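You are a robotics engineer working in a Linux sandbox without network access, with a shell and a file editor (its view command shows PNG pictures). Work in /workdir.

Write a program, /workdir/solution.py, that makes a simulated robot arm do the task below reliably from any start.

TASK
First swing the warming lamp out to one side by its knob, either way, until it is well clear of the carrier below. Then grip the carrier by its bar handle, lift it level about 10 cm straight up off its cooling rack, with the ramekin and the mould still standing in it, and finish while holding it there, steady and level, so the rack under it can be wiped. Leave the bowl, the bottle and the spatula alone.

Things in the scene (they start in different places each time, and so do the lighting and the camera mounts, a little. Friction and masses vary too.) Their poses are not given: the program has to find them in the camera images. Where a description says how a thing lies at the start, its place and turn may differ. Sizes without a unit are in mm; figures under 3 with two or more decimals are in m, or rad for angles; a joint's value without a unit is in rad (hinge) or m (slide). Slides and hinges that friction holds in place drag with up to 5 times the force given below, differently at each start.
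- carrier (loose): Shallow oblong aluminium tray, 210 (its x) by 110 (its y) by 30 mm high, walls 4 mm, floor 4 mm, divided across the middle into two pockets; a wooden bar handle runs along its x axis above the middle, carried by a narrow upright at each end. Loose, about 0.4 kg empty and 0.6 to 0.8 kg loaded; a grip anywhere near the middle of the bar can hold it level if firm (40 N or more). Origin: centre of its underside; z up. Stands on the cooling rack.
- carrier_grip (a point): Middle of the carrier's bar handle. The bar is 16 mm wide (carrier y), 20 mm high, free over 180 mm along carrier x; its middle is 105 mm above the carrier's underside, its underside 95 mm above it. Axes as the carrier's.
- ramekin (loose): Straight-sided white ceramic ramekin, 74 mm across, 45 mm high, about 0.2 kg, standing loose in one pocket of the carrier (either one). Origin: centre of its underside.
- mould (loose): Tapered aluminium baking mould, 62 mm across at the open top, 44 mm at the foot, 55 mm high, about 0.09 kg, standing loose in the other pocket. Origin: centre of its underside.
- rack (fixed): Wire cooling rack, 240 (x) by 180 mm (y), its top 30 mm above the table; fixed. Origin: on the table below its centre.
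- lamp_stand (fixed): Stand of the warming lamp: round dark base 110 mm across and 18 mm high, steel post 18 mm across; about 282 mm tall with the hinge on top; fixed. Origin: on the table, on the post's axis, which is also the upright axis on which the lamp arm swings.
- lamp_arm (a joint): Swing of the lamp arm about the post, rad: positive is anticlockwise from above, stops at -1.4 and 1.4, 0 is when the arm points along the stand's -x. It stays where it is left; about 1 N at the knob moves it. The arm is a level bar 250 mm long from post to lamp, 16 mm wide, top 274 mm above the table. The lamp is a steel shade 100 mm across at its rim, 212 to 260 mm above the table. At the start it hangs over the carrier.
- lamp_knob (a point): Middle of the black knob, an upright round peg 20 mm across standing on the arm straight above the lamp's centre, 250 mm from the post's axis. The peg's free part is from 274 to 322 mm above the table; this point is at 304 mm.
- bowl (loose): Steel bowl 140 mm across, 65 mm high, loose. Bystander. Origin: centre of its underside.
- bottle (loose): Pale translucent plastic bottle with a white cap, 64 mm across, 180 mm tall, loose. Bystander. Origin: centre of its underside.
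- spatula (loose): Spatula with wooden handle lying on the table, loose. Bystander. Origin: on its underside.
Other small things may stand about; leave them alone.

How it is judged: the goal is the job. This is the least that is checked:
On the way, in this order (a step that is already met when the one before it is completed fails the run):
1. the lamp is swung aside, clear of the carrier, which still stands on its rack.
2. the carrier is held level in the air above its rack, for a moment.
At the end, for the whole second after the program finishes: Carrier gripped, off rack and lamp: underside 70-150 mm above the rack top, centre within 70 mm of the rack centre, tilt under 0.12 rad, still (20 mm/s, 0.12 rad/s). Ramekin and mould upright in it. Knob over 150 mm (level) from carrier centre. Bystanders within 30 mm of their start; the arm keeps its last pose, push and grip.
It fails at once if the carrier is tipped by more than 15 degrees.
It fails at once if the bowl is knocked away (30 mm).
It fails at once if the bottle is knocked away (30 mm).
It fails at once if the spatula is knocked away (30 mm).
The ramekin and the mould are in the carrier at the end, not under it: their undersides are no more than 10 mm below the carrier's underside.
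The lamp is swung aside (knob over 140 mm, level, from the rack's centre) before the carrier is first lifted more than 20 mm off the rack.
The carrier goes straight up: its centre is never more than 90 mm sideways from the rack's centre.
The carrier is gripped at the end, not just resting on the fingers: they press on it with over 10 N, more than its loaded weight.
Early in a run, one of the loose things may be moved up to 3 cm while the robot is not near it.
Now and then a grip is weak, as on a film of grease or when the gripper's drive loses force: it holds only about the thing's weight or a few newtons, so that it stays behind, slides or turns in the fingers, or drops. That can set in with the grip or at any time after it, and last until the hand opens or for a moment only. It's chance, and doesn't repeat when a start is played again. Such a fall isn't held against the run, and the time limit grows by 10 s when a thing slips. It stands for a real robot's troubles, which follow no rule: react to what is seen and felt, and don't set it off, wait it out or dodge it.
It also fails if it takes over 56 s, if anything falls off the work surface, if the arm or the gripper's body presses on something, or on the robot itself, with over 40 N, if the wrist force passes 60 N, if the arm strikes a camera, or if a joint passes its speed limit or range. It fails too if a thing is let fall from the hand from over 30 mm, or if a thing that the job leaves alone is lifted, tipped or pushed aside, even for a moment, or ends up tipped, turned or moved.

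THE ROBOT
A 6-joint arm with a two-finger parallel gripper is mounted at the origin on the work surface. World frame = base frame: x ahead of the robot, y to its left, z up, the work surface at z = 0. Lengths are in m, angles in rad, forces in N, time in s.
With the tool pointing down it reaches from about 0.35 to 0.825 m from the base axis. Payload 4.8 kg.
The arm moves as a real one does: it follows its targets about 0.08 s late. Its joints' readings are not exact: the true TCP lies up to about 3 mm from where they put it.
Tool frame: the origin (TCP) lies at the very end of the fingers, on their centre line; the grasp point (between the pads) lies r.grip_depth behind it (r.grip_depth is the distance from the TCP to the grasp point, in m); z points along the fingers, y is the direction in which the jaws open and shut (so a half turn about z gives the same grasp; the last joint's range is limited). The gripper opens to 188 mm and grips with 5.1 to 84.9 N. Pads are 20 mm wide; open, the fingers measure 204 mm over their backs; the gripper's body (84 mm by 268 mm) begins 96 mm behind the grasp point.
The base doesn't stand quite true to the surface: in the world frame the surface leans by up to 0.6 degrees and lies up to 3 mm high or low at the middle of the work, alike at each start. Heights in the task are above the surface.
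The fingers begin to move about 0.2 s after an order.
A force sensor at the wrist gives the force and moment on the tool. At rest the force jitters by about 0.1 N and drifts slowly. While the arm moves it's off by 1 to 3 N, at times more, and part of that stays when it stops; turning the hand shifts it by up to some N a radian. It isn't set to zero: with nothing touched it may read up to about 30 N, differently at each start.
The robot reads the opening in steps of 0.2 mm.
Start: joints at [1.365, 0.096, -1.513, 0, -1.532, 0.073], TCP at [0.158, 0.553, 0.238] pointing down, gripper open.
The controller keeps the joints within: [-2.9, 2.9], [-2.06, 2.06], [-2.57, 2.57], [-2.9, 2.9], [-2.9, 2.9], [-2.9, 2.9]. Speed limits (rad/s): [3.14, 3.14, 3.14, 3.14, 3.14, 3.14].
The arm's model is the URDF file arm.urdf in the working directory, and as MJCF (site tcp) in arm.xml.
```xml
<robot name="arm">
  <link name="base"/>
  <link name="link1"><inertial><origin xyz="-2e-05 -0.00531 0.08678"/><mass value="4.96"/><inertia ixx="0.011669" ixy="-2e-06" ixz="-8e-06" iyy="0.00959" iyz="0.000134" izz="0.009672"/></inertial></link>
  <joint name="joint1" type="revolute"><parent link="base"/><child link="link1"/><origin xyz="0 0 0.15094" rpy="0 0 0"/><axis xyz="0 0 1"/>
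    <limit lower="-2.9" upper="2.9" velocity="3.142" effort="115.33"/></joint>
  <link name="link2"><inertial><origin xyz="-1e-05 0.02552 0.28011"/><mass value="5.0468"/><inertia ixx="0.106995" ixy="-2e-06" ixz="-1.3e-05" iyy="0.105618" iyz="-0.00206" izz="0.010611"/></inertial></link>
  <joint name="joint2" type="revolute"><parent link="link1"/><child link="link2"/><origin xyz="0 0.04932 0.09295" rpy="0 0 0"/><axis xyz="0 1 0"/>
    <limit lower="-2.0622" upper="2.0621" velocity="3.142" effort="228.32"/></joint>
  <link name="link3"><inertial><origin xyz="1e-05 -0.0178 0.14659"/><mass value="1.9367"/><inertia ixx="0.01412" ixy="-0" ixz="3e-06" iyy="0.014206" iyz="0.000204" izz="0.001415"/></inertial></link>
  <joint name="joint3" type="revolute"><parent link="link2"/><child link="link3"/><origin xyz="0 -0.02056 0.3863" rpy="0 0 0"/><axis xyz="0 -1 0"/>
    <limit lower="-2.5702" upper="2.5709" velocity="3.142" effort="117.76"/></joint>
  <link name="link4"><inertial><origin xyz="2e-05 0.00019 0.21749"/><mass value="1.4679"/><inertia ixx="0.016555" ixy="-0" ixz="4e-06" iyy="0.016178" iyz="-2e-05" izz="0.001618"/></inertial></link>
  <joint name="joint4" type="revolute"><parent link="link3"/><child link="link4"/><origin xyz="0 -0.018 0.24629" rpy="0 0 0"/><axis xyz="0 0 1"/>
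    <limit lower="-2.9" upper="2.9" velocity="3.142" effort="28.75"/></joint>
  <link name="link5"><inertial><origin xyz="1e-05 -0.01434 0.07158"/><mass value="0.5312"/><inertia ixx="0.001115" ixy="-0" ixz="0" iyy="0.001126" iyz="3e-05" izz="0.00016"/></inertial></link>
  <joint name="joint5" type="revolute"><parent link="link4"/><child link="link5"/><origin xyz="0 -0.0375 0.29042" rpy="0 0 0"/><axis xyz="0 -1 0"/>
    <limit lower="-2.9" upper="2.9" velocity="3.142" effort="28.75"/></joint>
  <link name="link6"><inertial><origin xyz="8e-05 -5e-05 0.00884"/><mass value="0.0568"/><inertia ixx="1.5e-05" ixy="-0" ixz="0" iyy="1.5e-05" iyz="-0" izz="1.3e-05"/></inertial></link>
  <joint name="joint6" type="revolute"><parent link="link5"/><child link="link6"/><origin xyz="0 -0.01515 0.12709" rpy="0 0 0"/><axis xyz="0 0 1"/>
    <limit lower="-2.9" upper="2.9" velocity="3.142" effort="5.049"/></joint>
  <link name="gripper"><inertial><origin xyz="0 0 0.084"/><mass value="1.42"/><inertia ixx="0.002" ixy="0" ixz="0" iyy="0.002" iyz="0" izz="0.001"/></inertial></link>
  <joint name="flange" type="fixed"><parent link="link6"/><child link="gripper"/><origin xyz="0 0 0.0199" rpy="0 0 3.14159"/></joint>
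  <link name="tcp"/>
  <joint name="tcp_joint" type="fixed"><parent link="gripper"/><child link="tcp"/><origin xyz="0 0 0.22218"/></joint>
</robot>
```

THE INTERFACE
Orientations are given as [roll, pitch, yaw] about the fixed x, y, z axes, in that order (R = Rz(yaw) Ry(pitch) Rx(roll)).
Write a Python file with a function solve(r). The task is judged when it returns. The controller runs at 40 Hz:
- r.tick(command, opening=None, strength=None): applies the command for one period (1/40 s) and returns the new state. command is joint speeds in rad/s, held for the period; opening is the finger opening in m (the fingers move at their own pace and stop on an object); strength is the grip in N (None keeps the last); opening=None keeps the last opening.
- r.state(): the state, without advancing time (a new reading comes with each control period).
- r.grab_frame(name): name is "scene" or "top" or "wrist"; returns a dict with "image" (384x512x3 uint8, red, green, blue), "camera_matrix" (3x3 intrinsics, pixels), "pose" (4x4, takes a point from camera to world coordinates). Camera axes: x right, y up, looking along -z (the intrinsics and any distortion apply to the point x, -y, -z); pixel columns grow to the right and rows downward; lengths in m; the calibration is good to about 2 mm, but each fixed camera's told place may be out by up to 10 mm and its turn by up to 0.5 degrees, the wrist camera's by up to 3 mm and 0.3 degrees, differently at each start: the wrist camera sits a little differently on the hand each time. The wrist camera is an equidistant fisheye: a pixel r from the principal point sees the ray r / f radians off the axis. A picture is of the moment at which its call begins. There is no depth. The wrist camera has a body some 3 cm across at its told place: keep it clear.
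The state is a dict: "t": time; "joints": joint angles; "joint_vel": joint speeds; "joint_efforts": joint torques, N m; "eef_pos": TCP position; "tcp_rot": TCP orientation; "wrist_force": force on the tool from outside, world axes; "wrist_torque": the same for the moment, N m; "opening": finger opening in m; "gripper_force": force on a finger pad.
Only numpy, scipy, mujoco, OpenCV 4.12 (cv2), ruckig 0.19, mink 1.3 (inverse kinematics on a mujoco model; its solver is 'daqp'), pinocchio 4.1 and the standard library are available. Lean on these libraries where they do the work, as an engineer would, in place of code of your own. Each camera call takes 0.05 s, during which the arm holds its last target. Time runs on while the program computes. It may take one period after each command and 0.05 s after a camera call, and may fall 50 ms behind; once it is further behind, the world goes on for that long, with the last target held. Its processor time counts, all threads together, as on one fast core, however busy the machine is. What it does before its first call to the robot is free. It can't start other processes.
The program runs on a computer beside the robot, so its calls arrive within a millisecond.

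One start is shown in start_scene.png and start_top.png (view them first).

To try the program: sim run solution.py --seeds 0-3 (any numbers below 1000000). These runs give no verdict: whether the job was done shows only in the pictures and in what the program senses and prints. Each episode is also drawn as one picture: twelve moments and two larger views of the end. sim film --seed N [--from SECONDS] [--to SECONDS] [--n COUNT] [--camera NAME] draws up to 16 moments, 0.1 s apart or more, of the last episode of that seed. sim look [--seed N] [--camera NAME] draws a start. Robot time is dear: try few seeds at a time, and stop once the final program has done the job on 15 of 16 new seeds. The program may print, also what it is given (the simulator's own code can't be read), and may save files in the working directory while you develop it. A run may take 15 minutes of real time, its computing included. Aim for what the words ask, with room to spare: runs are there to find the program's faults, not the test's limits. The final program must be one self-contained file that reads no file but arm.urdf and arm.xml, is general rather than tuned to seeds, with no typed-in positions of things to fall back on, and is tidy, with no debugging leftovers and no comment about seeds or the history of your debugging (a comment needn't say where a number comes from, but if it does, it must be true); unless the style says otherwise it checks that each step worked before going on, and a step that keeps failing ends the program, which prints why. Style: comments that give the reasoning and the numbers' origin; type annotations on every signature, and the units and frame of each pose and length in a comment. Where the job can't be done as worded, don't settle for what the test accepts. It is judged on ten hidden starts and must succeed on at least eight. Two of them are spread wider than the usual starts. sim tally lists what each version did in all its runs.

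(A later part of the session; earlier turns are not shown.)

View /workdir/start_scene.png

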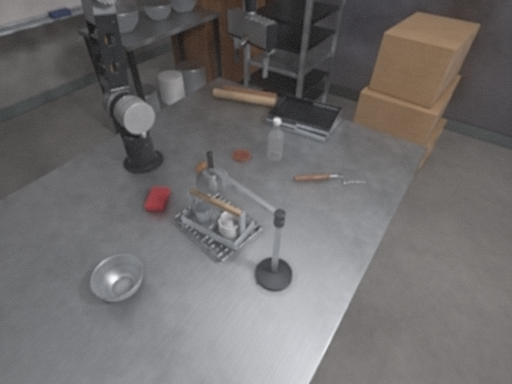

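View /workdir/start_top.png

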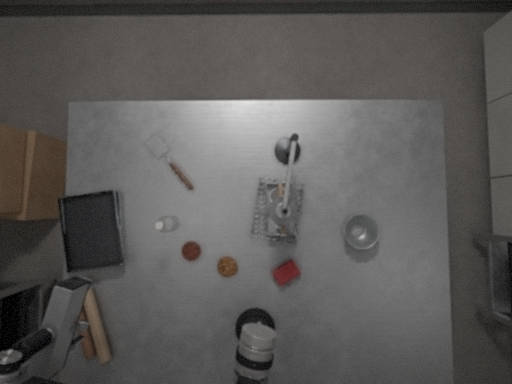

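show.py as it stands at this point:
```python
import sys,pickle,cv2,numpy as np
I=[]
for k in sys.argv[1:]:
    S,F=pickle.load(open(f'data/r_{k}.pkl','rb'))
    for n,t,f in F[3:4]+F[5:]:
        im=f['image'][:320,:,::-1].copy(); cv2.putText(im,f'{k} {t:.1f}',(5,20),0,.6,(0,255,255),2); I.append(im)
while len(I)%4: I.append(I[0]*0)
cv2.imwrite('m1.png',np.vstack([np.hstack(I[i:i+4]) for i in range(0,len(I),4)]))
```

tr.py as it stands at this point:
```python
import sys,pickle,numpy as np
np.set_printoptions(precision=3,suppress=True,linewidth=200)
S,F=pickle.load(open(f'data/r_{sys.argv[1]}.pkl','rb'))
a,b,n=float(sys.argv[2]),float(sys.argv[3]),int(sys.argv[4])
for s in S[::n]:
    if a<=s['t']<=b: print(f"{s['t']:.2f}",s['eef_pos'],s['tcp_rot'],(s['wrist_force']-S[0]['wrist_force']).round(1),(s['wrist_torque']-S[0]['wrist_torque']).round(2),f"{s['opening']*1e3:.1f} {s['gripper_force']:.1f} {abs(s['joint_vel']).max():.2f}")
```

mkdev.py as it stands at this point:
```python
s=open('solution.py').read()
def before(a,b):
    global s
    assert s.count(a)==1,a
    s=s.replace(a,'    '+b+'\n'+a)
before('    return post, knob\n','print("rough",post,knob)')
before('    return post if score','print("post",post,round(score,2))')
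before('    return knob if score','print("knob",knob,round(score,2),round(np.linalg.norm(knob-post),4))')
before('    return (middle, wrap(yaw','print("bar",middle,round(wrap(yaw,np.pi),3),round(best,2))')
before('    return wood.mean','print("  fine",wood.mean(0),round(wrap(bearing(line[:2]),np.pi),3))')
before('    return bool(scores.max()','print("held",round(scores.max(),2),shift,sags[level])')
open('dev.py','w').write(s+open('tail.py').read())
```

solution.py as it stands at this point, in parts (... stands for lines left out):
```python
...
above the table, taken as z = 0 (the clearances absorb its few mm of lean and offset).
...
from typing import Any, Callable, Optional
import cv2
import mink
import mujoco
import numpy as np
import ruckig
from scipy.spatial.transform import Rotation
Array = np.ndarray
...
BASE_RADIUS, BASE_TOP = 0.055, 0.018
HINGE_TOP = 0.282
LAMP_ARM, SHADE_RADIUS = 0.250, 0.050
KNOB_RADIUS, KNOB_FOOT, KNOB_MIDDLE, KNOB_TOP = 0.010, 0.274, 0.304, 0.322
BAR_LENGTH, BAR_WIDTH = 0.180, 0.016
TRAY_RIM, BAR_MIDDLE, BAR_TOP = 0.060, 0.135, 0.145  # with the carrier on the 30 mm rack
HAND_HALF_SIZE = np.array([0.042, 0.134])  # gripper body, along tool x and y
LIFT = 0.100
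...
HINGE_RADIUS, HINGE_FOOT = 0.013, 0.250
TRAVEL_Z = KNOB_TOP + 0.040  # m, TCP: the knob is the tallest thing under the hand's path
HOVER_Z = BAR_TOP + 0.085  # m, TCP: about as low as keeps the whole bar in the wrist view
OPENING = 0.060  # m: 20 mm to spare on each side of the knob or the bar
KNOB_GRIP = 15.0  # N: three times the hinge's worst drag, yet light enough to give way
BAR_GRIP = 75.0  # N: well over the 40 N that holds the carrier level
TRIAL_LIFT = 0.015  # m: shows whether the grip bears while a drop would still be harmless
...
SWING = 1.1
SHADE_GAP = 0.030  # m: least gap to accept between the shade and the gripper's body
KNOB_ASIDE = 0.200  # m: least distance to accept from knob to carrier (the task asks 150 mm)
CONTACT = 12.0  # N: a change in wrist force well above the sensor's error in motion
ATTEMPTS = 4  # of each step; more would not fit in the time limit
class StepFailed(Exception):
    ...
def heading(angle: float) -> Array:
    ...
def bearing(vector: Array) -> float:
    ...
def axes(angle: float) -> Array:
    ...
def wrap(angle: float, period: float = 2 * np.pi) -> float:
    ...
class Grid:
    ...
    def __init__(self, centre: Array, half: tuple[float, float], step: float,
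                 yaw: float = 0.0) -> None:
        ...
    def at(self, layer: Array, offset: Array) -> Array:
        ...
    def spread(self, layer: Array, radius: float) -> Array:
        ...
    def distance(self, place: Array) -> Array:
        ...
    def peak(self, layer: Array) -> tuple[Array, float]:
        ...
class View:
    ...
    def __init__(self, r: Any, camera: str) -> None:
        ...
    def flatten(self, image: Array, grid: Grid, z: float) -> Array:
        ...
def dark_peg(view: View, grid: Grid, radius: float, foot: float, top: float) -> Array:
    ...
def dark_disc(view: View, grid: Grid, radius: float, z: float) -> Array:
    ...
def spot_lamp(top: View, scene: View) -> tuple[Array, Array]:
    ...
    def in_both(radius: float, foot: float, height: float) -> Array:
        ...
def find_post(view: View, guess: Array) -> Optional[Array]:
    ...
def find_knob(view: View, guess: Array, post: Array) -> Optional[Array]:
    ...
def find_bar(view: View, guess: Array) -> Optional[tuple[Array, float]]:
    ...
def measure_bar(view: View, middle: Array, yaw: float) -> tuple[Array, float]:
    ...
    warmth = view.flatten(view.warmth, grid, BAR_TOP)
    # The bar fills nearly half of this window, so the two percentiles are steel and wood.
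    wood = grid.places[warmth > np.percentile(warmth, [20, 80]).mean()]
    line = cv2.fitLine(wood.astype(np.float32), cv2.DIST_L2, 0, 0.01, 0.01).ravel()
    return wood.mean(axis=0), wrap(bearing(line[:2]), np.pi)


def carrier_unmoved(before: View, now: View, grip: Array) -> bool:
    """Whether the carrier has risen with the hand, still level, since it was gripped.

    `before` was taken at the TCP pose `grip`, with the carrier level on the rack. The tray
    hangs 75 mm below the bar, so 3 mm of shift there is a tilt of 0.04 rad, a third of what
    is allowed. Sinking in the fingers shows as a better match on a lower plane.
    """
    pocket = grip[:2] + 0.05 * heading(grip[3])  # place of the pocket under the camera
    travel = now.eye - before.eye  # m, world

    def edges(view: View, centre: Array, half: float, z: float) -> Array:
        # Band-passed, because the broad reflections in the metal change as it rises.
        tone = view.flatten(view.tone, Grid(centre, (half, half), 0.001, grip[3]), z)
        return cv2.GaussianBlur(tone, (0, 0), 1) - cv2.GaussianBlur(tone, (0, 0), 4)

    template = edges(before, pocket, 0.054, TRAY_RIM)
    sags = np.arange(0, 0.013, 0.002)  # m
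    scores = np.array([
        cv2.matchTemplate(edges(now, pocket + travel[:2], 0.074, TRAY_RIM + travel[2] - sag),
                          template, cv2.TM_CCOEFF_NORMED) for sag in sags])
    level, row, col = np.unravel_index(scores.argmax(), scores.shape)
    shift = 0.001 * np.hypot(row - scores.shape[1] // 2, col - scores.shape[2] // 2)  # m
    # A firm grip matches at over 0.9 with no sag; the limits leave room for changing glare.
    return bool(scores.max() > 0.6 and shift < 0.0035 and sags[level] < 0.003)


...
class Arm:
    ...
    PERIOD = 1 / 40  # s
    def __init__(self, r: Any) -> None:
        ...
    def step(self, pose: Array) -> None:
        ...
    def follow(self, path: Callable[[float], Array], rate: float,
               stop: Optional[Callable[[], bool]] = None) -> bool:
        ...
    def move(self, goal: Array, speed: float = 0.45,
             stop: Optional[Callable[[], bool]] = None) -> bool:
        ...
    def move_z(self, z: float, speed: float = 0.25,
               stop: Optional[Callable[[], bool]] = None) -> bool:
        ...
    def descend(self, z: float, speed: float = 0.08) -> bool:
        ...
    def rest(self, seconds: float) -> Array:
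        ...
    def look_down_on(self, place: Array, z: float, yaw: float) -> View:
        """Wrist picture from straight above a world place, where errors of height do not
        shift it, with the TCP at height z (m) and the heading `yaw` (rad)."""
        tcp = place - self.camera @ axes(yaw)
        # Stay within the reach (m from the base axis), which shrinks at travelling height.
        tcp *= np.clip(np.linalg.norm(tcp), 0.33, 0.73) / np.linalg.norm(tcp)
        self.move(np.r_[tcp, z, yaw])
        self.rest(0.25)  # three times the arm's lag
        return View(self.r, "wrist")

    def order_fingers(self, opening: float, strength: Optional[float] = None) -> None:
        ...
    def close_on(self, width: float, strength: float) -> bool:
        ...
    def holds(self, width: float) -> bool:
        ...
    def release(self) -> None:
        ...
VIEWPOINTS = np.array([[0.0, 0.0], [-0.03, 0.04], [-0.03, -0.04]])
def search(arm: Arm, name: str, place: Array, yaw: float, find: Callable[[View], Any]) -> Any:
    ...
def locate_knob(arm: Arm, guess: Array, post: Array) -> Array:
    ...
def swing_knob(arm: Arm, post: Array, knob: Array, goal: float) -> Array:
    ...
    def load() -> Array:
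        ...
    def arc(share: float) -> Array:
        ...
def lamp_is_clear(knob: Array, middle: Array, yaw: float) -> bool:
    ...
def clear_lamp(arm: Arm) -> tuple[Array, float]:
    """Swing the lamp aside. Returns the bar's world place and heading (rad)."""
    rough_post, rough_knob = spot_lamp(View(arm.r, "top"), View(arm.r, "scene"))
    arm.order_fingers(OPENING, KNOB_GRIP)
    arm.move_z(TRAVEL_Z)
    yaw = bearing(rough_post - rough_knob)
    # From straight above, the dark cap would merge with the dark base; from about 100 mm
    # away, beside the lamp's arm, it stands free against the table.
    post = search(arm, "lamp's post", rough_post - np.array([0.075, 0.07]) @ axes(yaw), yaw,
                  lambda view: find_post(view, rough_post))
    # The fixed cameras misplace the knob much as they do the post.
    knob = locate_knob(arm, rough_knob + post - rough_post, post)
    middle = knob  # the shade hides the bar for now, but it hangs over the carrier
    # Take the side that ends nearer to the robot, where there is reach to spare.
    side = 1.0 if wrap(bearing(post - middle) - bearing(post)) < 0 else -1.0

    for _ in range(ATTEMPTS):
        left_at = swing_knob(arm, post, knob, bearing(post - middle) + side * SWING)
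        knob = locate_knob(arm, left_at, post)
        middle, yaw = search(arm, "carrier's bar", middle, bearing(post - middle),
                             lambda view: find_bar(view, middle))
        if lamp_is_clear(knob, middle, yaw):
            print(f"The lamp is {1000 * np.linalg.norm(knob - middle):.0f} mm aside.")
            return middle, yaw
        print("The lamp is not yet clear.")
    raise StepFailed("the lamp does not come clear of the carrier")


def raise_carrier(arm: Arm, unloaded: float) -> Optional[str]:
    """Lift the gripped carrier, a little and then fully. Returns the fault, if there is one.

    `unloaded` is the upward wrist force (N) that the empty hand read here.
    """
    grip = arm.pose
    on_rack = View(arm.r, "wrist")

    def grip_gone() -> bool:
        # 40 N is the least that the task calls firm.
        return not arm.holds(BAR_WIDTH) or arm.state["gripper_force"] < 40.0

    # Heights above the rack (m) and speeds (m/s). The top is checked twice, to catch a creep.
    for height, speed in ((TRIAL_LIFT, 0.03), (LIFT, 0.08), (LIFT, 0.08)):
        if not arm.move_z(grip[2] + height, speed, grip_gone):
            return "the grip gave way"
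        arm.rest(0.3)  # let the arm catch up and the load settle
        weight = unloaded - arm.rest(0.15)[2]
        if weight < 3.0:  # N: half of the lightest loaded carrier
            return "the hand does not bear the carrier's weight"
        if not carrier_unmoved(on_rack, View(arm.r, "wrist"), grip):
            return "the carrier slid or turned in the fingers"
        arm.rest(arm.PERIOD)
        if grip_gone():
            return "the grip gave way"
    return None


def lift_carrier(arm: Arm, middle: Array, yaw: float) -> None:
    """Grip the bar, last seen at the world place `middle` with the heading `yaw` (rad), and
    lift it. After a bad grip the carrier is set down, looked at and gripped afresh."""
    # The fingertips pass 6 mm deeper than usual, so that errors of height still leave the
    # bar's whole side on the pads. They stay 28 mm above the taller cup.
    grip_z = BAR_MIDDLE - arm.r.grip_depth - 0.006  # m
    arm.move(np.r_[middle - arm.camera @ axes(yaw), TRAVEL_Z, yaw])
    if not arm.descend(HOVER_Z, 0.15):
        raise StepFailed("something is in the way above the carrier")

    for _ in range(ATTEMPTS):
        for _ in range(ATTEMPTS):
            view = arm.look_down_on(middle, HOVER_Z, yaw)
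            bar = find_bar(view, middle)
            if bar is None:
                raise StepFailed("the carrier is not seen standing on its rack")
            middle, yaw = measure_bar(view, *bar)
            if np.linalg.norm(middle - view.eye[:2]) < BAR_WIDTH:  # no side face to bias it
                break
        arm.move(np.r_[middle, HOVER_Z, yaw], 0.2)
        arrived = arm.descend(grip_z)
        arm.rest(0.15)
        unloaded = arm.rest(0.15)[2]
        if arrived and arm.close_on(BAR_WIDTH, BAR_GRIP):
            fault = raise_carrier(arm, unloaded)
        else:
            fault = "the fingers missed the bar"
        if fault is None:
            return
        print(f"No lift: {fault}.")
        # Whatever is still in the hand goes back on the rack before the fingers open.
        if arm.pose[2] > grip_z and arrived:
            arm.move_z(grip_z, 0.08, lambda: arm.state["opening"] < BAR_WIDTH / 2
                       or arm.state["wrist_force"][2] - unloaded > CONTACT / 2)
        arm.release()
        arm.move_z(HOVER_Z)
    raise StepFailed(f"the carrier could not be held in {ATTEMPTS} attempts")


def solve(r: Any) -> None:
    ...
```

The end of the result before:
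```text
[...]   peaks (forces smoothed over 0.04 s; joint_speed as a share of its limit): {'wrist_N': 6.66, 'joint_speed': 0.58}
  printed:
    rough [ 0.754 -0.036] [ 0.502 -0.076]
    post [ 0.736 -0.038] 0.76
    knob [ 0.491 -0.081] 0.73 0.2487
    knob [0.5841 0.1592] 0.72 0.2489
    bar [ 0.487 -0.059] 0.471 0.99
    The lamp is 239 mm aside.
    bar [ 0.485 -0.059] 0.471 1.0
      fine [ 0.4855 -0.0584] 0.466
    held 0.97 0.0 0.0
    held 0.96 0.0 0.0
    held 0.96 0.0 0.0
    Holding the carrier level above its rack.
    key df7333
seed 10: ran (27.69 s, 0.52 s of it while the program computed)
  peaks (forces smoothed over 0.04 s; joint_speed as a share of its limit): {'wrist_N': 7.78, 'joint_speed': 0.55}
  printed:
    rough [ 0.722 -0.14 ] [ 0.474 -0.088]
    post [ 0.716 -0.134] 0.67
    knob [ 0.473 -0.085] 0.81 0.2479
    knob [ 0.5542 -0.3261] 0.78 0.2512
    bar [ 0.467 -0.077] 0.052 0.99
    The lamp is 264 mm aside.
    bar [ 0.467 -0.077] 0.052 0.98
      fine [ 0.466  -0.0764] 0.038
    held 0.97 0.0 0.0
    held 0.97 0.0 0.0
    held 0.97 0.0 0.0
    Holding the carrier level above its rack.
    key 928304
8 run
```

```bash
cd /workdir; python show.py 273abf; python tr.py 273abf 20.6 27 4; sim tally
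```

View /workdir/m1.png

```text
20.66 [0.484 0.063 0.118] [ 3.136  0.001 -0.178] [ 0.2 -0.3  0.3] [-0.01  0.11 -0.92] 46.7 0.0 0.00
20.76 [0.484 0.063 0.118] [ 3.136  0.001 -0.178] [ 0.  -0.4  0.6] [-0.01  0.12 -0.92] 41.9 0.0 0.00
20.86 [0.484 0.063 0.118] [ 3.136  0.001 -0.178] [ 0.3 -0.6  0.4] [-0.02  0.12 -0.92] 36.9 0.0 0.00
20.96 [0.484 0.063 0.118] [ 3.136  0.001 -0.178] [ 0.2 -0.5  0.7] [-0.02  0.12 -0.92] 31.8 0.0 0.00
21.06 [0.484 0.063 0.118] [ 3.136  0.001 -0.178] [ 0.1 -0.5  0.4] [-0.02  0.12 -0.92] 26.8 0.0 0.00
21.16 [0.484 0.063 0.118] [ 3.136  0.001 -0.178] [ 0.1 -0.4  0.3] [-0.02  0.12 -0.92] 21.8 0.0 0.00
21.26 [0.484 0.063 0.118] [ 3.136  0.001 -0.178] [ 0.3 -0.3  0.3] [-0.02  0.12 -0.92] 16.7 0.0 0.00
21.36 [0.484 0.063 0.118] [ 3.136  0.001 -0.177] [ 0.6 -0.6  0.1] [-0.    0.08 -0.91] 15.6 75.0 0.00
21.46 [0.484 0.063 0.118] [ 3.136  0.001 -0.178] [ 0.8 -0.   0.9] [-0.02  0.11 -1.06] 15.6 75.0 0.03
21.56 [0.484 0.063 0.118] [ 3.136  0.001 -0.178] [ 0.2 -0.7  0.3] [-0.02  0.14 -0.97] 15.6 75.0 0.00
21.71 [0.484 0.063 0.118] [ 3.136  0.001 -0.178] [ 0.3 -0.5  0.3] [-0.02  0.13 -0.98] 15.6 75.0 0.00
21.81 [0.484 0.063 0.118] [ 3.136  0.001 -0.178] [ 0.1 -0.7  0.2] [-0.02  0.13 -0.97] 15.6 75.0 0.00
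21.91 [0.484 0.063 0.118] [ 3.136  0.001 -0.178] [ 0.8 -0.4 -0.1] [ 0.    0.   -0.97] 15.6 75.0 0.00
22.01 [0.483 0.063 0.118] [ 3.134  0.005 -0.178] [ 1.4  0.2 -1. ] [ 0.06 -0.21 -0.92] 15.6 75.0 0.07
22.11 [0.481 0.062 0.118] [ 3.132  0.012 -0.178] [-0.8 -0.2 -8.6] [ 0.    0.11 -0.94] 15.6 75.0 0.08
22.21 [0.481 0.062 0.122] [ 3.132  0.011 -0.178] [-0.2 -0.4 -6.5] [-0.07  0.12 -0.93] 15.6 75.0 0.07
22.31 [0.483 0.062 0.127] [ 3.134  0.006 -0.178] [-0.7  0.1 -6.7] [ 0.04 -0.01 -0.93] 15.6 75.0 0.05
22.41 [0.484 0.062 0.13 ] [ 3.135  0.004 -0.178] [ 0.4 -0.6 -7.4] [-0.04  0.03 -0.93] 15.6 75.0 0.03
22.51 [0.484 0.063 0.132] [ 3.135  0.002 -0.178] [ 0.3 -0.7 -6.9] [-0.03  0.03 -0.93] 15.6 75.0 0.01
22.61 [0.484 0.063 0.132] [ 3.136  0.002 -0.178] [ 0.2 -0.6 -7.2] [-0.03  0.06 -0.93] 15.6 75.0 0.00
22.71 [0.484 0.063 0.132] [ 3.136  0.002 -0.178] [ 0.2 -0.2 -7.3] [-0.01  0.06 -0.92] 15.6 75.0 0.00
22.81 [0.484 0.063 0.133] [ 3.136  0.002 -0.178] [ 0.3 -0.4 -7.4] [-0.01  0.05 -0.92] 15.6 75.0 0.00
22.91 [0.484 0.063 0.133] [ 3.136  0.002 -0.178] [ 0.2 -0.4 -7.4] [-0.01  0.06 -0.93] 15.6 75.0 0.00
23.06 [0.484 0.063 0.133] [ 3.136  0.001 -0.178] [ 0.  -0.4 -7.2] [-0.02  0.06 -0.93] 15.6 75.0 0.00
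23.16 [0.484 0.063 0.133] [ 3.136  0.001 -0.178] [ 0.  -0.4 -7.3] [-0.02  0.07 -0.92] 15.6 75.0 0.00
23.26 [0.484 0.063 0.134] [ 3.136  0.002 -0.178] [ 0.6 -0.9 -7.9] [-0.03  0.07 -0.92] 15.6 75.0 0.05
23.36 [0.484 0.063 0.137] [ 3.136  0.002 -0.178] [-0.4 -0.5 -7.6] [-0.04  0.07 -0.92] 15.6 75.0 0.10
23.46 [0.484 0.063 0.144] [ 3.136  0.002 -0.179] [ 0.9  0.2 -6.9] [-0.02  0.05 -0.91] 15.6 75.0 0.14
23.56 [0.485 0.063 0.152] [ 3.136  0.001 -0.179] [ 1.2 -0.6 -6.5] [-0.01  0.04 -0.93] 15.6 75.0 0.16
23.66 [0.485 0.063 0.16 ] [ 3.136  0.001 -0.179] [ 0.9 -0.8 -6.7] [-0.03  0.07 -0.92] 15.6 75.0 0.16
23.76 [0.484 0.063 0.168] [ 3.136  0.001 -0.179] [ 0.2 -1.3 -7.5] [-0.03  0.06 -0.92] 15.6 75.0 0.15
23.86 [0.484 0.063 0.176] [ 3.136  0.001 -0.179] [-1.1  0.  -6.6] [-0.02  0.05 -0.92] 15.6 75.0 0.15
23.96 [0.484 0.063 0.184] [ 3.136  0.001 -0.179] [ 0.1 -0.4 -7.9] [-0.03  0.05 -0.92] 15.6 75.0 0.15
24.06 [0.484 0.063 0.192] [ 3.136  0.001 -0.179] [ 1.4 -0.5 -7.3] [-0.03  0.06 -0.92] 15.6 75.0 0.15
24.16 [0.484 0.063 0.2  ] [ 3.136  0.001 -0.179] [ 0.4 -0.9 -6.6] [-0.02  0.07 -0.93] 15.6 75.0 0.15
24.26 [0.484 0.063 0.208] [ 3.136  0.001 -0.179] [ 0.4 -0.9 -7.1] [-0.03  0.07 -0.92] 15.6 75.0 0.14
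24.36 [0.485 0.063 0.214] [ 3.136  0.001 -0.179] [ 0.8 -0.4 -5.9] [-0.03  0.05 -0.91] 15.6 75.0 0.09
24.46 [0.485 0.063 0.217] [ 3.136  0.001 -0.179] [-0.4 -0.7 -6.7] [-0.03  0.06 -0.92] 15.6 75.0 0.03
24.56 [0.484 0.063 0.218] [ 3.136  0.001 -0.179] [ 0.2 -0.6 -7. ] [-0.03  0.06 -0.92] 15.6 75.0 0.01
24.66 [0.484 0.063 0.218] [ 3.136  0.001 -0.179] [ 0.5 -0.5 -7.2] [-0.03  0.05 -0.92] 15.6 75.0 0.00
24.76 [0.484 0.063 0.218] [ 3.136  0.001 -0.179] [ 0.3 -0.6 -7.2] [-0.02  0.06 -0.92] 15.6 75.0 0.00
24.86 [0.484 0.063 0.218] [ 3.136  0.001 -0.179] [ 0.4 -0.7 -7. ] [-0.03  0.07 -0.91] 15.6 75.0 0.00
24.96 [0.484 0.063 0.218] [ 3.136  0.001 -0.179] [ 0.5 -0.7 -6.9] [-0.03  0.05 -0.91] 15.6 75.0 0.00
25.11 [0.484 0.063 0.218] [ 3.136  0.001 -0.179] [ 0.4 -0.6 -6.9] [-0.03  0.05 -0.91] 15.6 75.0 0.00
25.21 [0.484 0.063 0.218] [ 3.136  0.001 -0.179] [ 0.6 -0.6 -6.8] [-0.04  0.06 -0.92] 15.6 75.0 0.00
25.31 [0.484 0.063 0.218] [ 3.136  0.001 -0.179] [ 0.4 -0.8 -7. ] [-0.03  0.07 -0.92] 15.6 75.0 0.00
25.41 [0.484 0.063 0.218] [ 3.136  0.001 -0.179] [ 0.3 -0.6 -7.1] [-0.03  0.06 -0.92] 15.6 75.0 0.00
25.51 [0.484 0.063 0.218] [ 3.136  0.001 -0.179] [ 0.4 -0.7 -7.1] [-0.03  0.06 -0.92] 15.6 75.0 0.00
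25.61 [0.484 0.063 0.218] [ 3.136  0.001 -0.179] [ 0.3 -0.6 -7.3] [-0.02  0.06 -0.92] 15.6 75.0 0.00
25.71 [0.484 0.063 0.218] [ 3.136  0.001 -0.179] [ 0.5 -0.8 -7.4] [-0.03  0.06 -0.92] 15.6 75.0 0.00
25.86 [0.484 0.063 0.218] [ 3.136  0.001 -0.179] [ 0.4 -0.5 -7.3] [-0.03  0.05 -0.91] 15.6 75.0 0.00
version 1, probe.py: 1 runs, on seeds 0; peak wrist force 0 N, highest fall 0 mm, largest shift of a thing to be left alone 0 mm
version 2, probe.py: 6 runs, on seeds 0-5; peak wrist force 3 N, highest fall 0 mm, largest shift of a thing to be left alone 0 mm
version 3, dev.py: 3 runs, on seeds 0-2; peak wrist force 10 N, highest fall 0 mm, largest shift of a thing to be left alone 0 mm
version 4, dev.py: 8 runs, on seeds 3-10; peak wrist force 8 N, highest fall 0 mm, largest shift of a thing to be left alone 0 mm
The program as it stands hasn't run.
```

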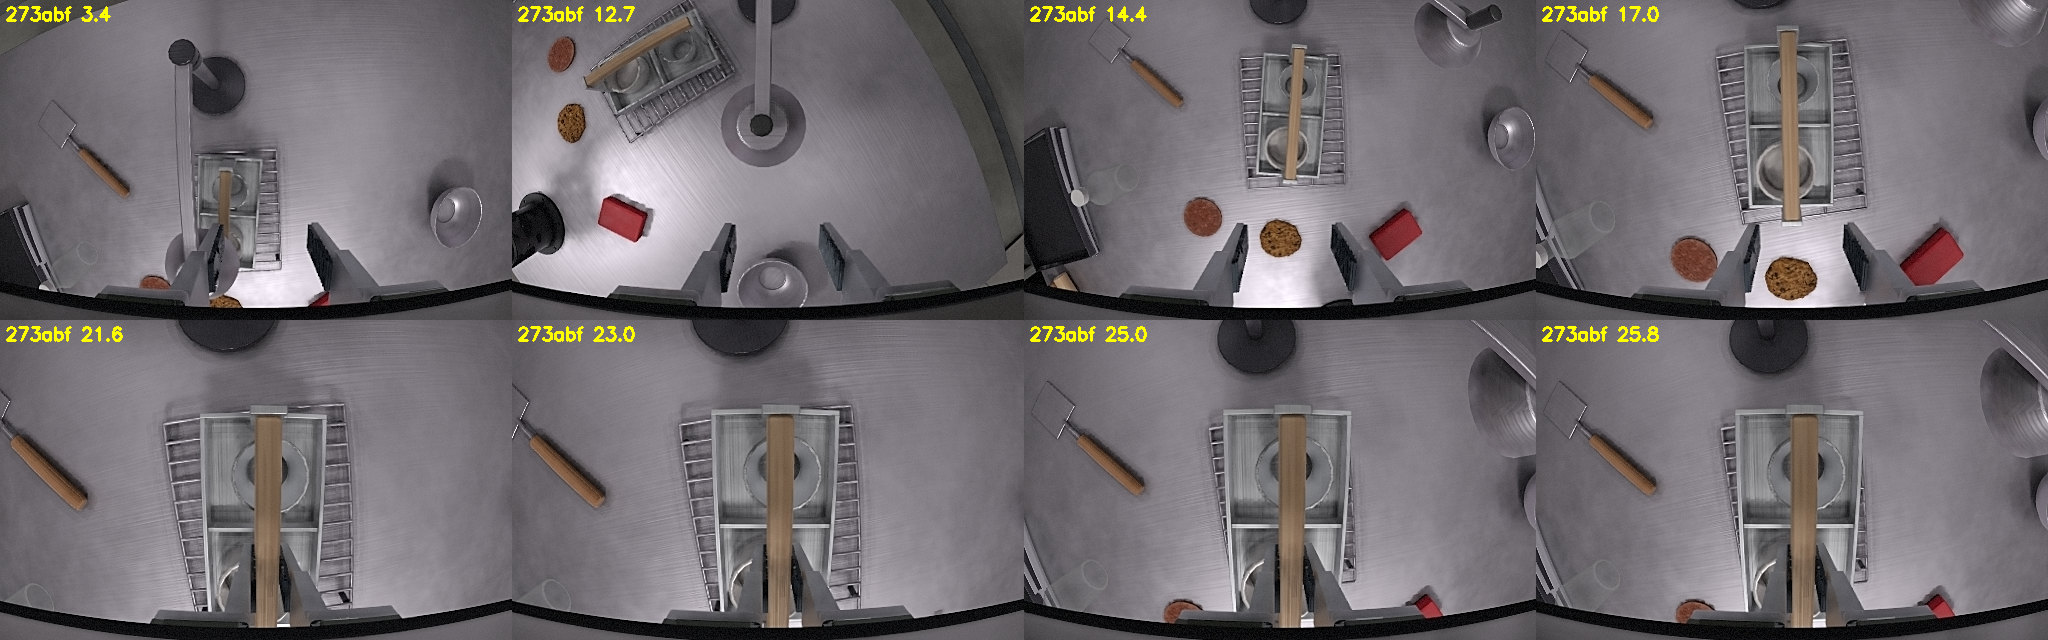

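```bash
cd /workdir; cat > ed.py <<'E'
s=open('solution.py').read()
def rep(a,b):
    global s
    assert s.count(a)==1,a
    s=s.replace(a,b)
rep('now: View, grip: Array) -> bool:','now: View, grip: Array, max_tilt: float) -> bool:')
rep('''    """Whether the carrier has risen with the hand, still level, since it was gripped.
''','''    """Whether the carrier has risen with the hand, tilting by less than `max_tilt` (rad).
''')
rep('''    hangs 75 mm below the bar, so 3 mm of shift there is a tilt of 0.04 rad, a third of what
    is allowed. Sinking in the fingers shows as a better match on a lower plane.
''','''    hangs well below the bar, so a tilt shows as a shift of the tray. Sinking in the fingers
    shows as a better match on a lower plane.
''')
rep('''    # A firm grip matches''','''    tilt = shift / (BAR_MIDDLE - TRAY_RIM)
    # A firm grip matches''')
rep('shift < 0.0035','tilt < max_tilt')
rep('unloaded: float) ->','unloaded: float, max_tilt: float) ->')
rep('''that the empty hand read here.
''','''that the empty hand read here, and `max_tilt`
    (rad) is how far the carrier may turn in the fingers.
''')
rep('"wrist"), grip):','"wrist"), grip, max_tilt):')
rep('''    for _ in range(ATTEMPTS):
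        for _ in range(ATTEMPTS):
            view = arm.look_down_on(middle, HOVER_Z, yaw)
            bar = find_bar(view, middle)
            if bar is None:
                raise StepFailed("the carrier is not seen standing on its rack")
            middle, yaw = measure_bar(view, *bar)
            if np.linalg.norm(middle - view.eye[:2]) < BAR_WIDTH:  # no side face to bias it
                break
''','''    for attempt in range(ATTEMPTS):
        # Any clear turn in the fingers marks a poor grip, worth replacing. If fresh grips do
        # no better, half of the 0.12 rad allowed still counts as level.
        max_tilt = 0.025 if attempt < 2 else 0.06  # rad
        middle, yaw = locate_bar(arm, middle, yaw)
''')
rep('raise_carrier(arm, unloaded)','raise_carrier(arm, unloaded, max_tilt)')
rep('''def raise_carrier(''','''def locate_bar(arm: Arm, middle: Array, yaw: float) -> tuple[Array, float]:
    """World place and heading (rad) of the bar, seen from close above its last known ones."""
    for _ in range(ATTEMPTS):
        view = arm.look_down_on(middle, HOVER_Z, yaw)
        bar = find_bar(view, middle)
        if bar is not None:
            middle, yaw = measure_bar(view, *bar)
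            if np.linalg.norm(middle - view.eye[:2]) < BAR_WIDTH:  # no side face to bias it
                return middle, yaw
    raise StepFailed("the wrist camera gets no clear view of the carrier's bar")


def raise_carrier(''')
rep('0.33, 0.73)','0.28, 0.73)')
rep('''        # Stay within the reach (m from the base axis), which shrinks at travelling height.
''','''        # Keep off the robot's own base, and within its reach this high up (m from its axis).
''')
open('solution.py','w').write(s)
E
python ed.py; python mkdev.py; cp dev.py fault.py; cat >> fault.py <<'E'

_tick=Rec.tick
def tick(s,c,o=None,f=None):
    k=hashlib.md5(s.F[1][2]['pose'].tobytes()).hexdigest()[:6]
    last=s.S[-1] if s.S else None
    z={'85097e':.10,'d87123':.19}.get(k,9)
    if last and not hasattr(s,'hit') and last['gripper_force']>70 and z<last['eef_pos'][2]<.25 and o is None:
        s.hit=0; print('INJECT',last['t'])
    if hasattr(s,'hit'):
        s.hit+=1
        if k=='85097e' and s.hit==1: f=5.1
        if k=='d87123' and s.hit==1: o=.017
        if k=='d87123' and s.hit==9: o=0.
    st=dict(_tick(s,c,o,f))
    if k=='85097e' and 3<st['gripper_force']<7: st['gripper_force']=75.
    return st
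Rec.tick=tick
E
sim run fault.py --seeds 3-4; sim run dev.py --seeds 6
```

```text
seed 3: ran (27.47 s, 0.55 s of it while the program computed)
  peaks (forces smoothed over 0.04 s; joint_speed as a share of its limit): {'wrist_N': 7.14, 'joint_speed': 0.55}
  printed:
    rough [0.746 0.048] [0.49  0.036]
    post [0.736 0.052] 0.72
    knob [0.488 0.042] 0.77 0.2482
    knob [ 0.628  -0.1714] 0.78 0.2481
    bar [0.476 0.03 ] -0.157 0.98
    The lamp is 252 mm aside.
    bar [0.476 0.03 ] -0.157 0.96
      fine [0.4761 0.0294] -0.182
    INJECT 21.625
    held 0.95 0.001 0.0
    held 0.93 0.001 0.0
    held 0.93 0.001 0.0
    Holding the carrier level above its rack.
    key 85097e
seed 4: ran (45.77 s, 0.89 s of it while the program computed)
  peaks (forces smoothed over 0.04 s; joint_speed as a share of its limit): {'wrist_N': 13.68, 'joint_speed': 0.56}
  printed:
    rough [ 0.734 -0.032] [0.482 0.004]
    post [ 0.734 -0.029] 0.73
    knob [0.489 0.002] 0.79 0.247
    knob [ 0.5914 -0.2305] 0.81 0.2469
    bar [0.487 0.044] -0.471 1.0
    The lamp is 294 mm aside.
    bar [0.487 0.044] -0.471 0.99
      fine [0.4879 0.0442] -0.467
    held 0.89 0.001 0.006
    No lift: the carrier slid or turned in the fingers.
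    bar [0.4919 0.0442] -0.471 0.98
      fine [0.4911 0.0447] -0.46
    held 0.96 0.0 0.0
    INJECT 33.275
    No lift: the grip gave way.
    bar [0.4891 0.0467] -0.471 0.99
      fine [0.4896 0.0464] -0.477
    held 0.95 0.0 0.0
    held 0.96 0.0 0.0
    held 0.96 0.0 0.0
    Holding the carrier level above its rack.
    key d87123
seed 3 drawn, picture: /workdir/pics/film_20_3.png
seed 4 drawn, picture: /workdir/pics/film_20_4.png
2 run
seed 6: ran (27.18 s, 0.56 s of it while the program computed)
  peaks (forces smoothed over 0.04 s; joint_speed as a share of its limit): {'wrist_N': 7.8, 'joint_speed': 0.59}
  printed:
    rough [0.722 0.056] [0.47  0.088]
    post [0.719 0.056] 0.76
    knob [0.473 0.087] 0.83 0.2479
    knob [ 0.5758 -0.1471] 0.85 0.2485
    bar [0.487 0.063] -0.209 0.98
    The lamp is 228 mm aside.
    bar [0.487 0.063] -0.209 0.96
      fine [0.4853 0.063 ] -0.183
    held 0.97 0.0 0.0
    held 0.94 0.0 0.0
    held 0.94 0.0 0.0
    Holding the carrier level above its rack.
    key 273abf
seed 6 drawn, picture: /workdir/pics/film_21_6.png
1 run
```

View /workdir/pics/film_20_4.png

```bash
cd /workdir; python tr.py d87123 21.5 25 5; python tr.py d87123 33.2 35.5 3; sim tally; sed -n '/^def clear_lamp/,$p' solution.py
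```

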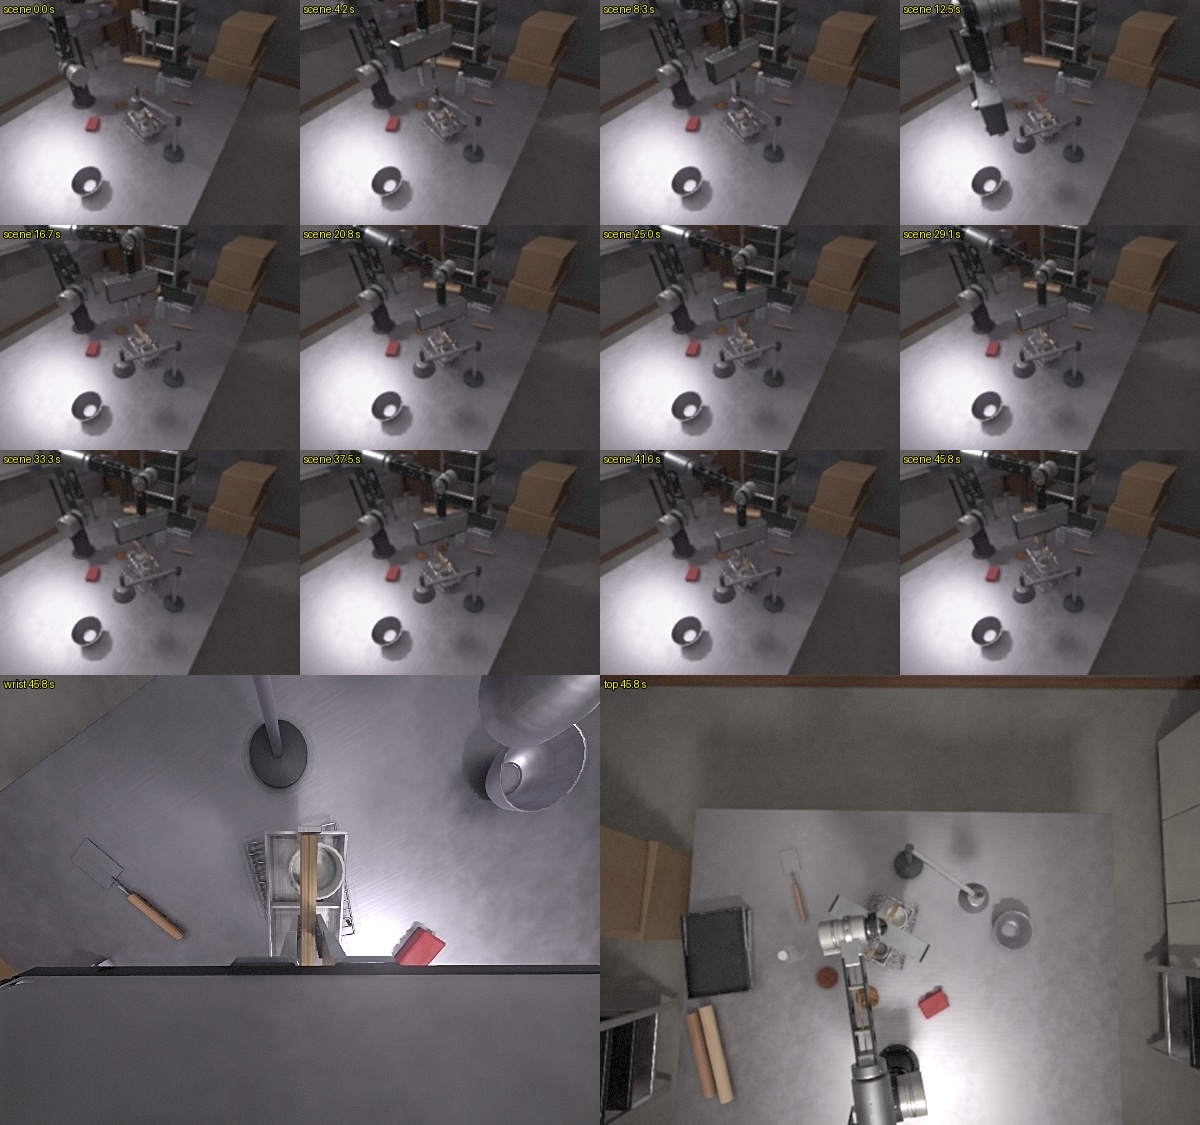

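```text
21.60 [0.487 0.044 0.118] [ 3.136 -0.    -0.462] [-0.   0.9  0.5] [-0.03 -0.08  0.17] 24.3 0.0 0.00
21.73 [0.487 0.044 0.118] [ 3.136 -0.    -0.462] [0.2 1.1 0.4] [-0.02 -0.08  0.17] 18.1 0.0 0.00
21.85 [0.487 0.044 0.118] [ 3.135  0.    -0.463] [-0.2  0.5  1.5] [-0.13 -0.1   0.14] 15.6 75.0 0.01
21.98 [0.487 0.044 0.118] [ 3.135  0.    -0.463] [0.2 0.5 1.5] [-0.11 -0.11  0.14] 15.6 75.0 0.00
22.15 [0.487 0.044 0.118] [ 3.135  0.    -0.463] [0.3 0.5 1.4] [-0.12 -0.11  0.14] 15.6 75.0 0.00
22.27 [0.487 0.044 0.118] [ 3.135  0.    -0.463] [0.  0.6 1.1] [-0.11 -0.11  0.14] 15.6 75.0 0.00
22.40 [0.487 0.044 0.118] [ 3.135  0.    -0.463] [0.1 0.6 1.4] [-0.11 -0.11  0.14] 15.6 75.0 0.00
22.52 [0.485 0.044 0.118] [ 3.133  0.004 -0.463] [ 1.   1.7 -3.4] [ 0.11 -0.42  0.17] 15.6 75.0 0.08
22.65 [0.483 0.043 0.12 ] [ 3.129  0.009 -0.462] [-0.1  1.5 -7.5] [ 0.03 -0.    0.17] 15.6 75.0 0.10
22.77 [0.484 0.043 0.126] [ 3.13   0.008 -0.462] [-0.6  1.8 -5.3] [ 0.02 -0.03  0.17] 15.6 75.0 0.06
22.90 [0.486 0.044 0.13 ] [ 3.135  0.001 -0.462] [ 0.6  0.8 -6.1] [ 0.02 -0.08  0.17] 15.6 75.0 0.02
23.02 [0.487 0.044 0.132] [ 3.136 -0.    -0.462] [ 0.4  1.5 -6.5] [ 0.   -0.04  0.17] 15.6 75.0 0.02
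23.15 [0.487 0.044 0.132] [ 3.135  0.    -0.462] [ 0.3  1.  -6.4] [ 0.   -0.06  0.18] 15.6 75.0 0.00
23.27 [0.487 0.044 0.133] [ 3.136  0.    -0.457] [ 0.4  2.4 -7.3] [0.14 0.05 0.17] 15.6 75.0 0.02
23.40 [0.485 0.044 0.133] [ 3.133  0.003 -0.457] [-0.1  0.8 -8.3] [ 0.02 -0.04  0.17] 15.6 75.0 0.01
23.57 [0.486 0.044 0.133] [ 3.134  0.002 -0.457] [ 0.4  0.8 -6.3] [ 0.01 -0.08  0.17] 15.6 75.0 0.01
23.70 [0.486 0.044 0.133] [ 3.135  0.001 -0.457] [ 0.2  1.2 -5.9] [ 0.   -0.07  0.18] 15.6 75.0 0.01
23.82 [0.487 0.044 0.133] [ 3.137 -0.002 -0.459] [ 0.6  0.7 -4.2] [-0.03 -0.03  0.17] 15.6 75.0 0.09
23.95 [0.489 0.044 0.126] [ 3.14  -0.006 -0.46 ] [ 0.8  0.1 -7.4] [-0.05 -0.08  0.18] 15.6 75.0 0.14
24.07 [0.489 0.045 0.125] [ 3.139 -0.006 -0.461] [-1.1  1.3 12.7] [-0.21 -0.18  0.17] 15.6 75.0 0.01
24.20 [0.489 0.045 0.125] [ 3.139 -0.006 -0.461] [-2.   1.4 13.7] [-0.2   0.    0.16] 15.6 75.0 0.00
24.32 [0.489 0.045 0.122] [ 3.14  -0.005 -0.462] [ 0.8  1.3 -2. ] [-0.02 -0.07  0.17] 25.4 0.0 0.04
24.45 [0.488 0.045 0.12 ] [ 3.138 -0.004 -0.462] [ 0.3  1.1 -0.4] [-0.04 -0.07  0.17] 52.7 0.0 0.01
24.57 [0.487 0.044 0.119] [ 3.137 -0.002 -0.462] [-0.3  1.3 -0.4] [-0.02 -0.08  0.17] 59.5 0.0 0.00
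24.70 [0.486 0.044 0.12 ] [ 3.135  0.001 -0.462] [ 0.7  2.4 -1.9] [-0.02 -0.07  0.17] 60.0 0.0 0.22
24.82 [0.484 0.044 0.137] [ 3.13   0.008 -0.462] [ 0.7  0.6 -0.5] [-0.04 -0.09  0.17] 60.0 0.0 0.39
24.95 [0.486 0.044 0.167] [ 3.133  0.004 -0.463] [ 0.2 -0.3 -0.3] [-0.02 -0.11  0.18] 60.0 0.0 0.48
33.20 [0.49  0.045 0.184] [ 3.137  0.    -0.455] [ 0.6  1.  -7.2] [-0.03 -0.07  0.17] 15.6 75.0 0.15
33.27 [0.49  0.045 0.19 ] [ 3.137  0.    -0.455] [ 0.5 -0.6 -6. ] [-0.02 -0.07  0.17] 15.6 75.0 0.15
33.35 [0.49  0.045 0.196] [ 3.136  0.    -0.455] [ 0.6  1.2 -6.3] [ 0.01 -0.06  0.18] 15.6 75.0 0.15
33.42 [0.49  0.045 0.202] [ 3.136 -0.    -0.455] [ 1.   0.6 -6.9] [-0.06 -0.08  0.17] 15.6 75.0 0.15
33.50 [0.49  0.045 0.208] [ 3.136 -0.    -0.455] [-1.4  2.1 -3. ] [ 0.03 -0.07  0.16] 16.0 0.4 0.15
33.58 [0.492 0.044 0.215] [ 3.138 -0.005 -0.455] [-0.2  1.3  2.2] [-0.05 -0.09  0.17] 16.7 0.0 0.06
33.65 [0.492 0.044 0.215] [ 3.138 -0.005 -0.455] [-0.1  1.2 -0.7] [-0.03 -0.05  0.17] 16.9 0.0 0.02
33.73 [0.492 0.044 0.215] [ 3.138 -0.005 -0.455] [0.5 1.2 1.2] [-0.02 -0.09  0.17] 11.7 0.0 0.01
33.80 [0.492 0.044 0.213] [ 3.138 -0.006 -0.455] [ 0.9  1.6 -0.3] [-0.01 -0.15  0.17] 2.5 0.0 0.08
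33.88 [0.491 0.044 0.211] [ 3.138 -0.005 -0.455] [ 0.4  1.1 -0.1] [-0.05 -0.06  0.16] 0.5 0.0 0.02
33.95 [0.491 0.044 0.21 ] [ 3.137 -0.004 -0.455] [0.2 0.5 0.1] [-0.04 -0.09  0.16] 0.5 0.0 0.02
34.02 [0.491 0.044 0.21 ] [ 3.137 -0.004 -0.455] [ 0.3  0.8 -0.1] [-0.03 -0.08  0.17] 10.3 0.0 0.01
34.10 [0.491 0.044 0.209] [ 3.137 -0.004 -0.455] [ 0.4  1.  -0.4] [-0.03 -0.08  0.17] 26.8 0.0 0.01
34.17 [0.49  0.044 0.209] [ 3.137 -0.003 -0.455] [0.4 0.6 0.3] [-0.01 -0.09  0.17] 44.4 0.0 0.01
34.25 [0.49  0.044 0.208] [ 3.136 -0.002 -0.455] [-0.1  1.3  0.2] [-0.02 -0.08  0.18] 56.6 0.0 0.01
34.33 [0.49  0.044 0.208] [ 3.135 -0.002 -0.455] [ 0.2  0.8 -0. ] [-0.03 -0.08  0.17] 59.3 0.0 0.01
34.40 [0.49  0.044 0.208] [ 3.135 -0.001 -0.455] [-0.   0.5  0. ] [-0.04 -0.09  0.17] 59.8 0.0 0.02
34.48 [0.489 0.044 0.209] [ 3.134  0.003 -0.455] [-0.9  0.6 -2.4] [-0.03 -0.06  0.17] 60.0 0.0 0.16
34.55 [0.488 0.044 0.215] [ 3.132  0.004 -0.455] [-0.4  0.4  0.7] [-0.04 -0.07  0.17] 60.0 0.0 0.19
34.62 [0.489 0.044 0.222] [ 3.133  0.003 -0.455] [0.6 1.2 1.6] [-0.02 -0.09  0.17] 60.0 0.0 0.16
34.70 [0.49  0.045 0.227] [ 3.134  0.002 -0.455] [0.2 0.7 1.4] [-0.03 -0.1   0.17] 60.0 0.0 0.06
34.77 [0.49  0.045 0.228] [ 3.134  0.003 -0.455] [-0.   1.2 -0.2] [-0.03 -0.1   0.17] 60.0 0.0 0.01
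34.85 [0.49  0.044 0.229] [ 3.134  0.002 -0.457] [ 0.6  1.2 -2.2] [-0.03 -0.13  0.17] 60.0 0.0 0.07
34.92 [0.487 0.046 0.232] [ 3.138 -0.004 -0.458] [ 2.  -0.4  1. ] [-0.1  -0.34  0.17] 60.0 0.0 0.30
35.00 [0.474 0.051 0.232] [ 3.138 -0.003 -0.459] [ 2.4 -0.   0.3] [-0.09 -0.22  0.17] 60.0 0.0 0.53
35.08 [0.457 0.057 0.232] [ 3.138 -0.003 -0.459] [0.6 0.9 0.6] [-0.04 -0.1   0.17] 60.0 0.0 0.63
35.15 [0.438 0.064 0.233] [ 3.138 -0.002 -0.457] [-1.   2.   0.8] [-0.01 -0.06  0.17] 60.0 0.0 0.55
35.23 [0.422 0.071 0.233] [ 3.133  0.003 -0.451] [-0.3 -0.1 -0.3] [-0.09  0.06  0.17] 60.0 0.0 0.33
35.30 [0.417 0.074 0.233] [ 3.137  0.002 -0.448] [-0.3  0.4 -0.2] [-0.03 -0.03  0.16] 60.0 0.0 0.08
35.38 [0.416 0.074 0.232] [ 3.136  0.003 -0.45 ] [-0.2  0.6 -0.2] [-0.02 -0.1   0.17] 60.0 0.0 0.02
35.45 [0.415 0.074 0.231] [ 3.135  0.004 -0.451] [-0.3  0.7  0.2] [-0.06 -0.07  0.17] 60.0 0.0 0.02
version 1, probe.py: 1 runs, on seeds 0; peak wrist force 0 N, highest fall 0 mm, largest shift of a thing to be left alone 0 mm
version 2, probe.py: 6 runs, on seeds 0-5; peak wrist force 3 N, highest fall 0 mm, largest shift of a thing to be left alone 0 mm
version 3, dev.py: 3 runs, on seeds 0-2; peak wrist force 10 N, highest fall 0 mm, largest shift of a thing to be left alone 0 mm
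version 4, dev.py: 8 runs, on seeds 3-10; peak wrist force 8 N, highest fall 0 mm, largest shift of a thing to be left alone 0 mm
version 5, fault.py: 2 runs, on seeds 3-4; peak wrist force 14 N, highest fall 59 mm, largest shift of a thing to be left alone 0 mm
version 6, dev.py: 1 runs, on seeds 6; peak wrist force 8 N, highest fall 0 mm, largest shift of a thing to be left alone 0 mm
The program as it stands hasn't run.
def clear_lamp(arm: Arm) -> tuple[Array, float]:
    """Swing the lamp aside. Returns the bar's world place and heading (rad)."""
    rough_post, rough_knob = spot_lamp(View(arm.r, "top"), View(arm.r, "scene"))
    arm.order_fingers(OPENING, KNOB_GRIP)
    arm.move_z(TRAVEL_Z)
    yaw = bearing(rough_post - rough_knob)
    # From straight above, the dark cap would merge with the dark base; from about 100 mm
    # away, beside the lamp's arm, it stands free against the table.
    post = search(arm, "lamp's post", rough_post - np.array([0.075, 0.07]) @ axes(yaw), yaw,
                  lambda view: find_post(view, rough_post))
    # The fixed cameras misplace the knob much as they do the post.
    knob = locate_knob(arm, rough_knob + post - rough_post, post)
    middle = knob  # the shade hides the bar for now, but it hangs over the carrier
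    # Take the side that ends nearer to the robot, where there is reach to spare.
    side = 1.0 if wrap(bearing(post - middle) - bearing(post)) < 0 else -1.0

    for _ in range(ATTEMPTS):
        left_at = swing_knob(arm, post, knob, bearing(post - middle) + side * SWING)
        knob = locate_knob(arm, left_at, post)
        middle, yaw = search(arm, "carrier's bar", middle, bearing(post - middle),
                             lambda view: find_bar(view, middle))
        if lamp_is_clear(knob, middle, yaw):
            print(f"The lamp is {1000 * np.linalg.norm(knob - middle):.0f} mm aside.")
            return middle, yaw
        print("The lamp is not yet clear.")
    raise StepFailed("the lamp does not come clear of the carrier")


def locate_bar(arm: Arm, middle: Array, yaw: float) -> tuple[Array, float]:
    """World place and heading (rad) of the bar, seen from close above its last known ones."""
    for _ in range(ATTEMPTS):
        view = arm.look_down_on(middle, HOVER_Z, yaw)
        bar = find_bar(view, middle)
        if bar is not None:
            middle, yaw = measure_bar(view, *bar)
            if np.linalg.norm(middle - view.eye[:2]) < BAR_WIDTH:  # no side face to bias it
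                return middle, yaw
    raise StepFailed("the wrist camera gets no clear view of the carrier's bar")


def raise_carrier(arm: Arm, unloaded: float, max_tilt: float) -> Optional[str]:
    """Lift the gripped carrier, a little and then fully. Returns the fault, if there is one.

    `unloaded` is the upward wrist force (N) that the empty hand read here, and `max_tilt`
    (rad) is how far the carrier may turn in the fingers.
    """
    grip = arm.pose
    on_rack = View(arm.r, "wrist")

    def grip_gone() -> bool:
        # 40 N is the least that the task calls firm.
        return not arm.holds(BAR_WIDTH) or arm.state["gripper_force"] < 40.0

    # Heights above the rack (m) and speeds (m/s). The top is checked twice, to catch a creep.
    for height, speed in ((TRIAL_LIFT, 0.03), (LIFT, 0.08), (LIFT, 0.08)):
        if not arm.move_z(grip[2] + height, speed, grip_gone):
            return "the grip gave way"
        arm.rest(0.3)  # let the arm catch up and the load settle
        weight = unloaded - arm.rest(0.15)[2]
        if weight < 3.0:  # N: half of the lightest loaded carrier
            return "the hand does not bear the carrier's weight"
        if not carrier_unmoved(on_rack, View(arm.r, "wrist"), grip, max_tilt):
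            return "the carrier slid or turned in the fingers"
        arm.rest(arm.PERIOD)
        if grip_gone():
            return "the grip gave way"
    return None


def lift_carrier(arm: Arm, middle: Array, yaw: float) -> None:
    """Grip the bar, last seen at the world place `middle` with the heading `yaw` (rad), and
    lift it. After a bad grip the carrier is set down, looked at and gripped afresh."""
    # The fingertips pass 6 mm deeper than usual, so that errors of height still leave the
    # bar's whole side on the pads. They stay 28 mm above the taller cup.
    grip_z = BAR_MIDDLE - arm.r.grip_depth - 0.006  # m
    arm.move(np.r_[middle - arm.camera @ axes(yaw), TRAVEL_Z, yaw])
    if not arm.descend(HOVER_Z, 0.15):
        raise StepFailed("something is in the way above the carrier")

    for attempt in range(ATTEMPTS):
        # Any clear turn in the fingers marks a poor grip, worth replacing. If fresh grips do
        # no better, half of the 0.12 rad allowed still counts as level.
        max_tilt = 0.025 if attempt < 2 else 0.06  # rad
        middle, yaw = locate_bar(arm, middle, yaw)
        arm.move(np.r_[middle, HOVER_Z, yaw], 0.2)
        arrived = arm.descend(grip_z)
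        arm.rest(0.15)
        unloaded = arm.rest(0.15)[2]
        if arrived and arm.close_on(BAR_WIDTH, BAR_GRIP):
            fault = raise_carrier(arm, unloaded, max_tilt)
        else:
            fault = "the fingers missed the bar"
        if fault is None:
            return
        print(f"No lift: {fault}.")
        # Whatever is still in the hand goes back on the rack before the fingers open.
        if arm.pose[2] > grip_z and arrived:
            arm.move_z(grip_z, 0.08, lambda: arm.state["opening"] < BAR_WIDTH / 2
                       or arm.state["wrist_force"][2] - unloaded > CONTACT / 2)
        arm.release()
        arm.move_z(HOVER_Z)
    raise StepFailed(f"the carrier could not be held in {ATTEMPTS} attempts")


def solve(r: Any) -> None:
    """Do the job with the robot `r`, or print why it stopped."""
    cv2.setNumThreads(1)  # the time of every thread counts against the clock
    arm = Arm(r)
    try:
        lift_carrier(arm, *clear_lamp(arm))
        print("Holding the carrier level above its rack.")
    except StepFailed as reason:
        print(f"Stopped: {reason}.")
```

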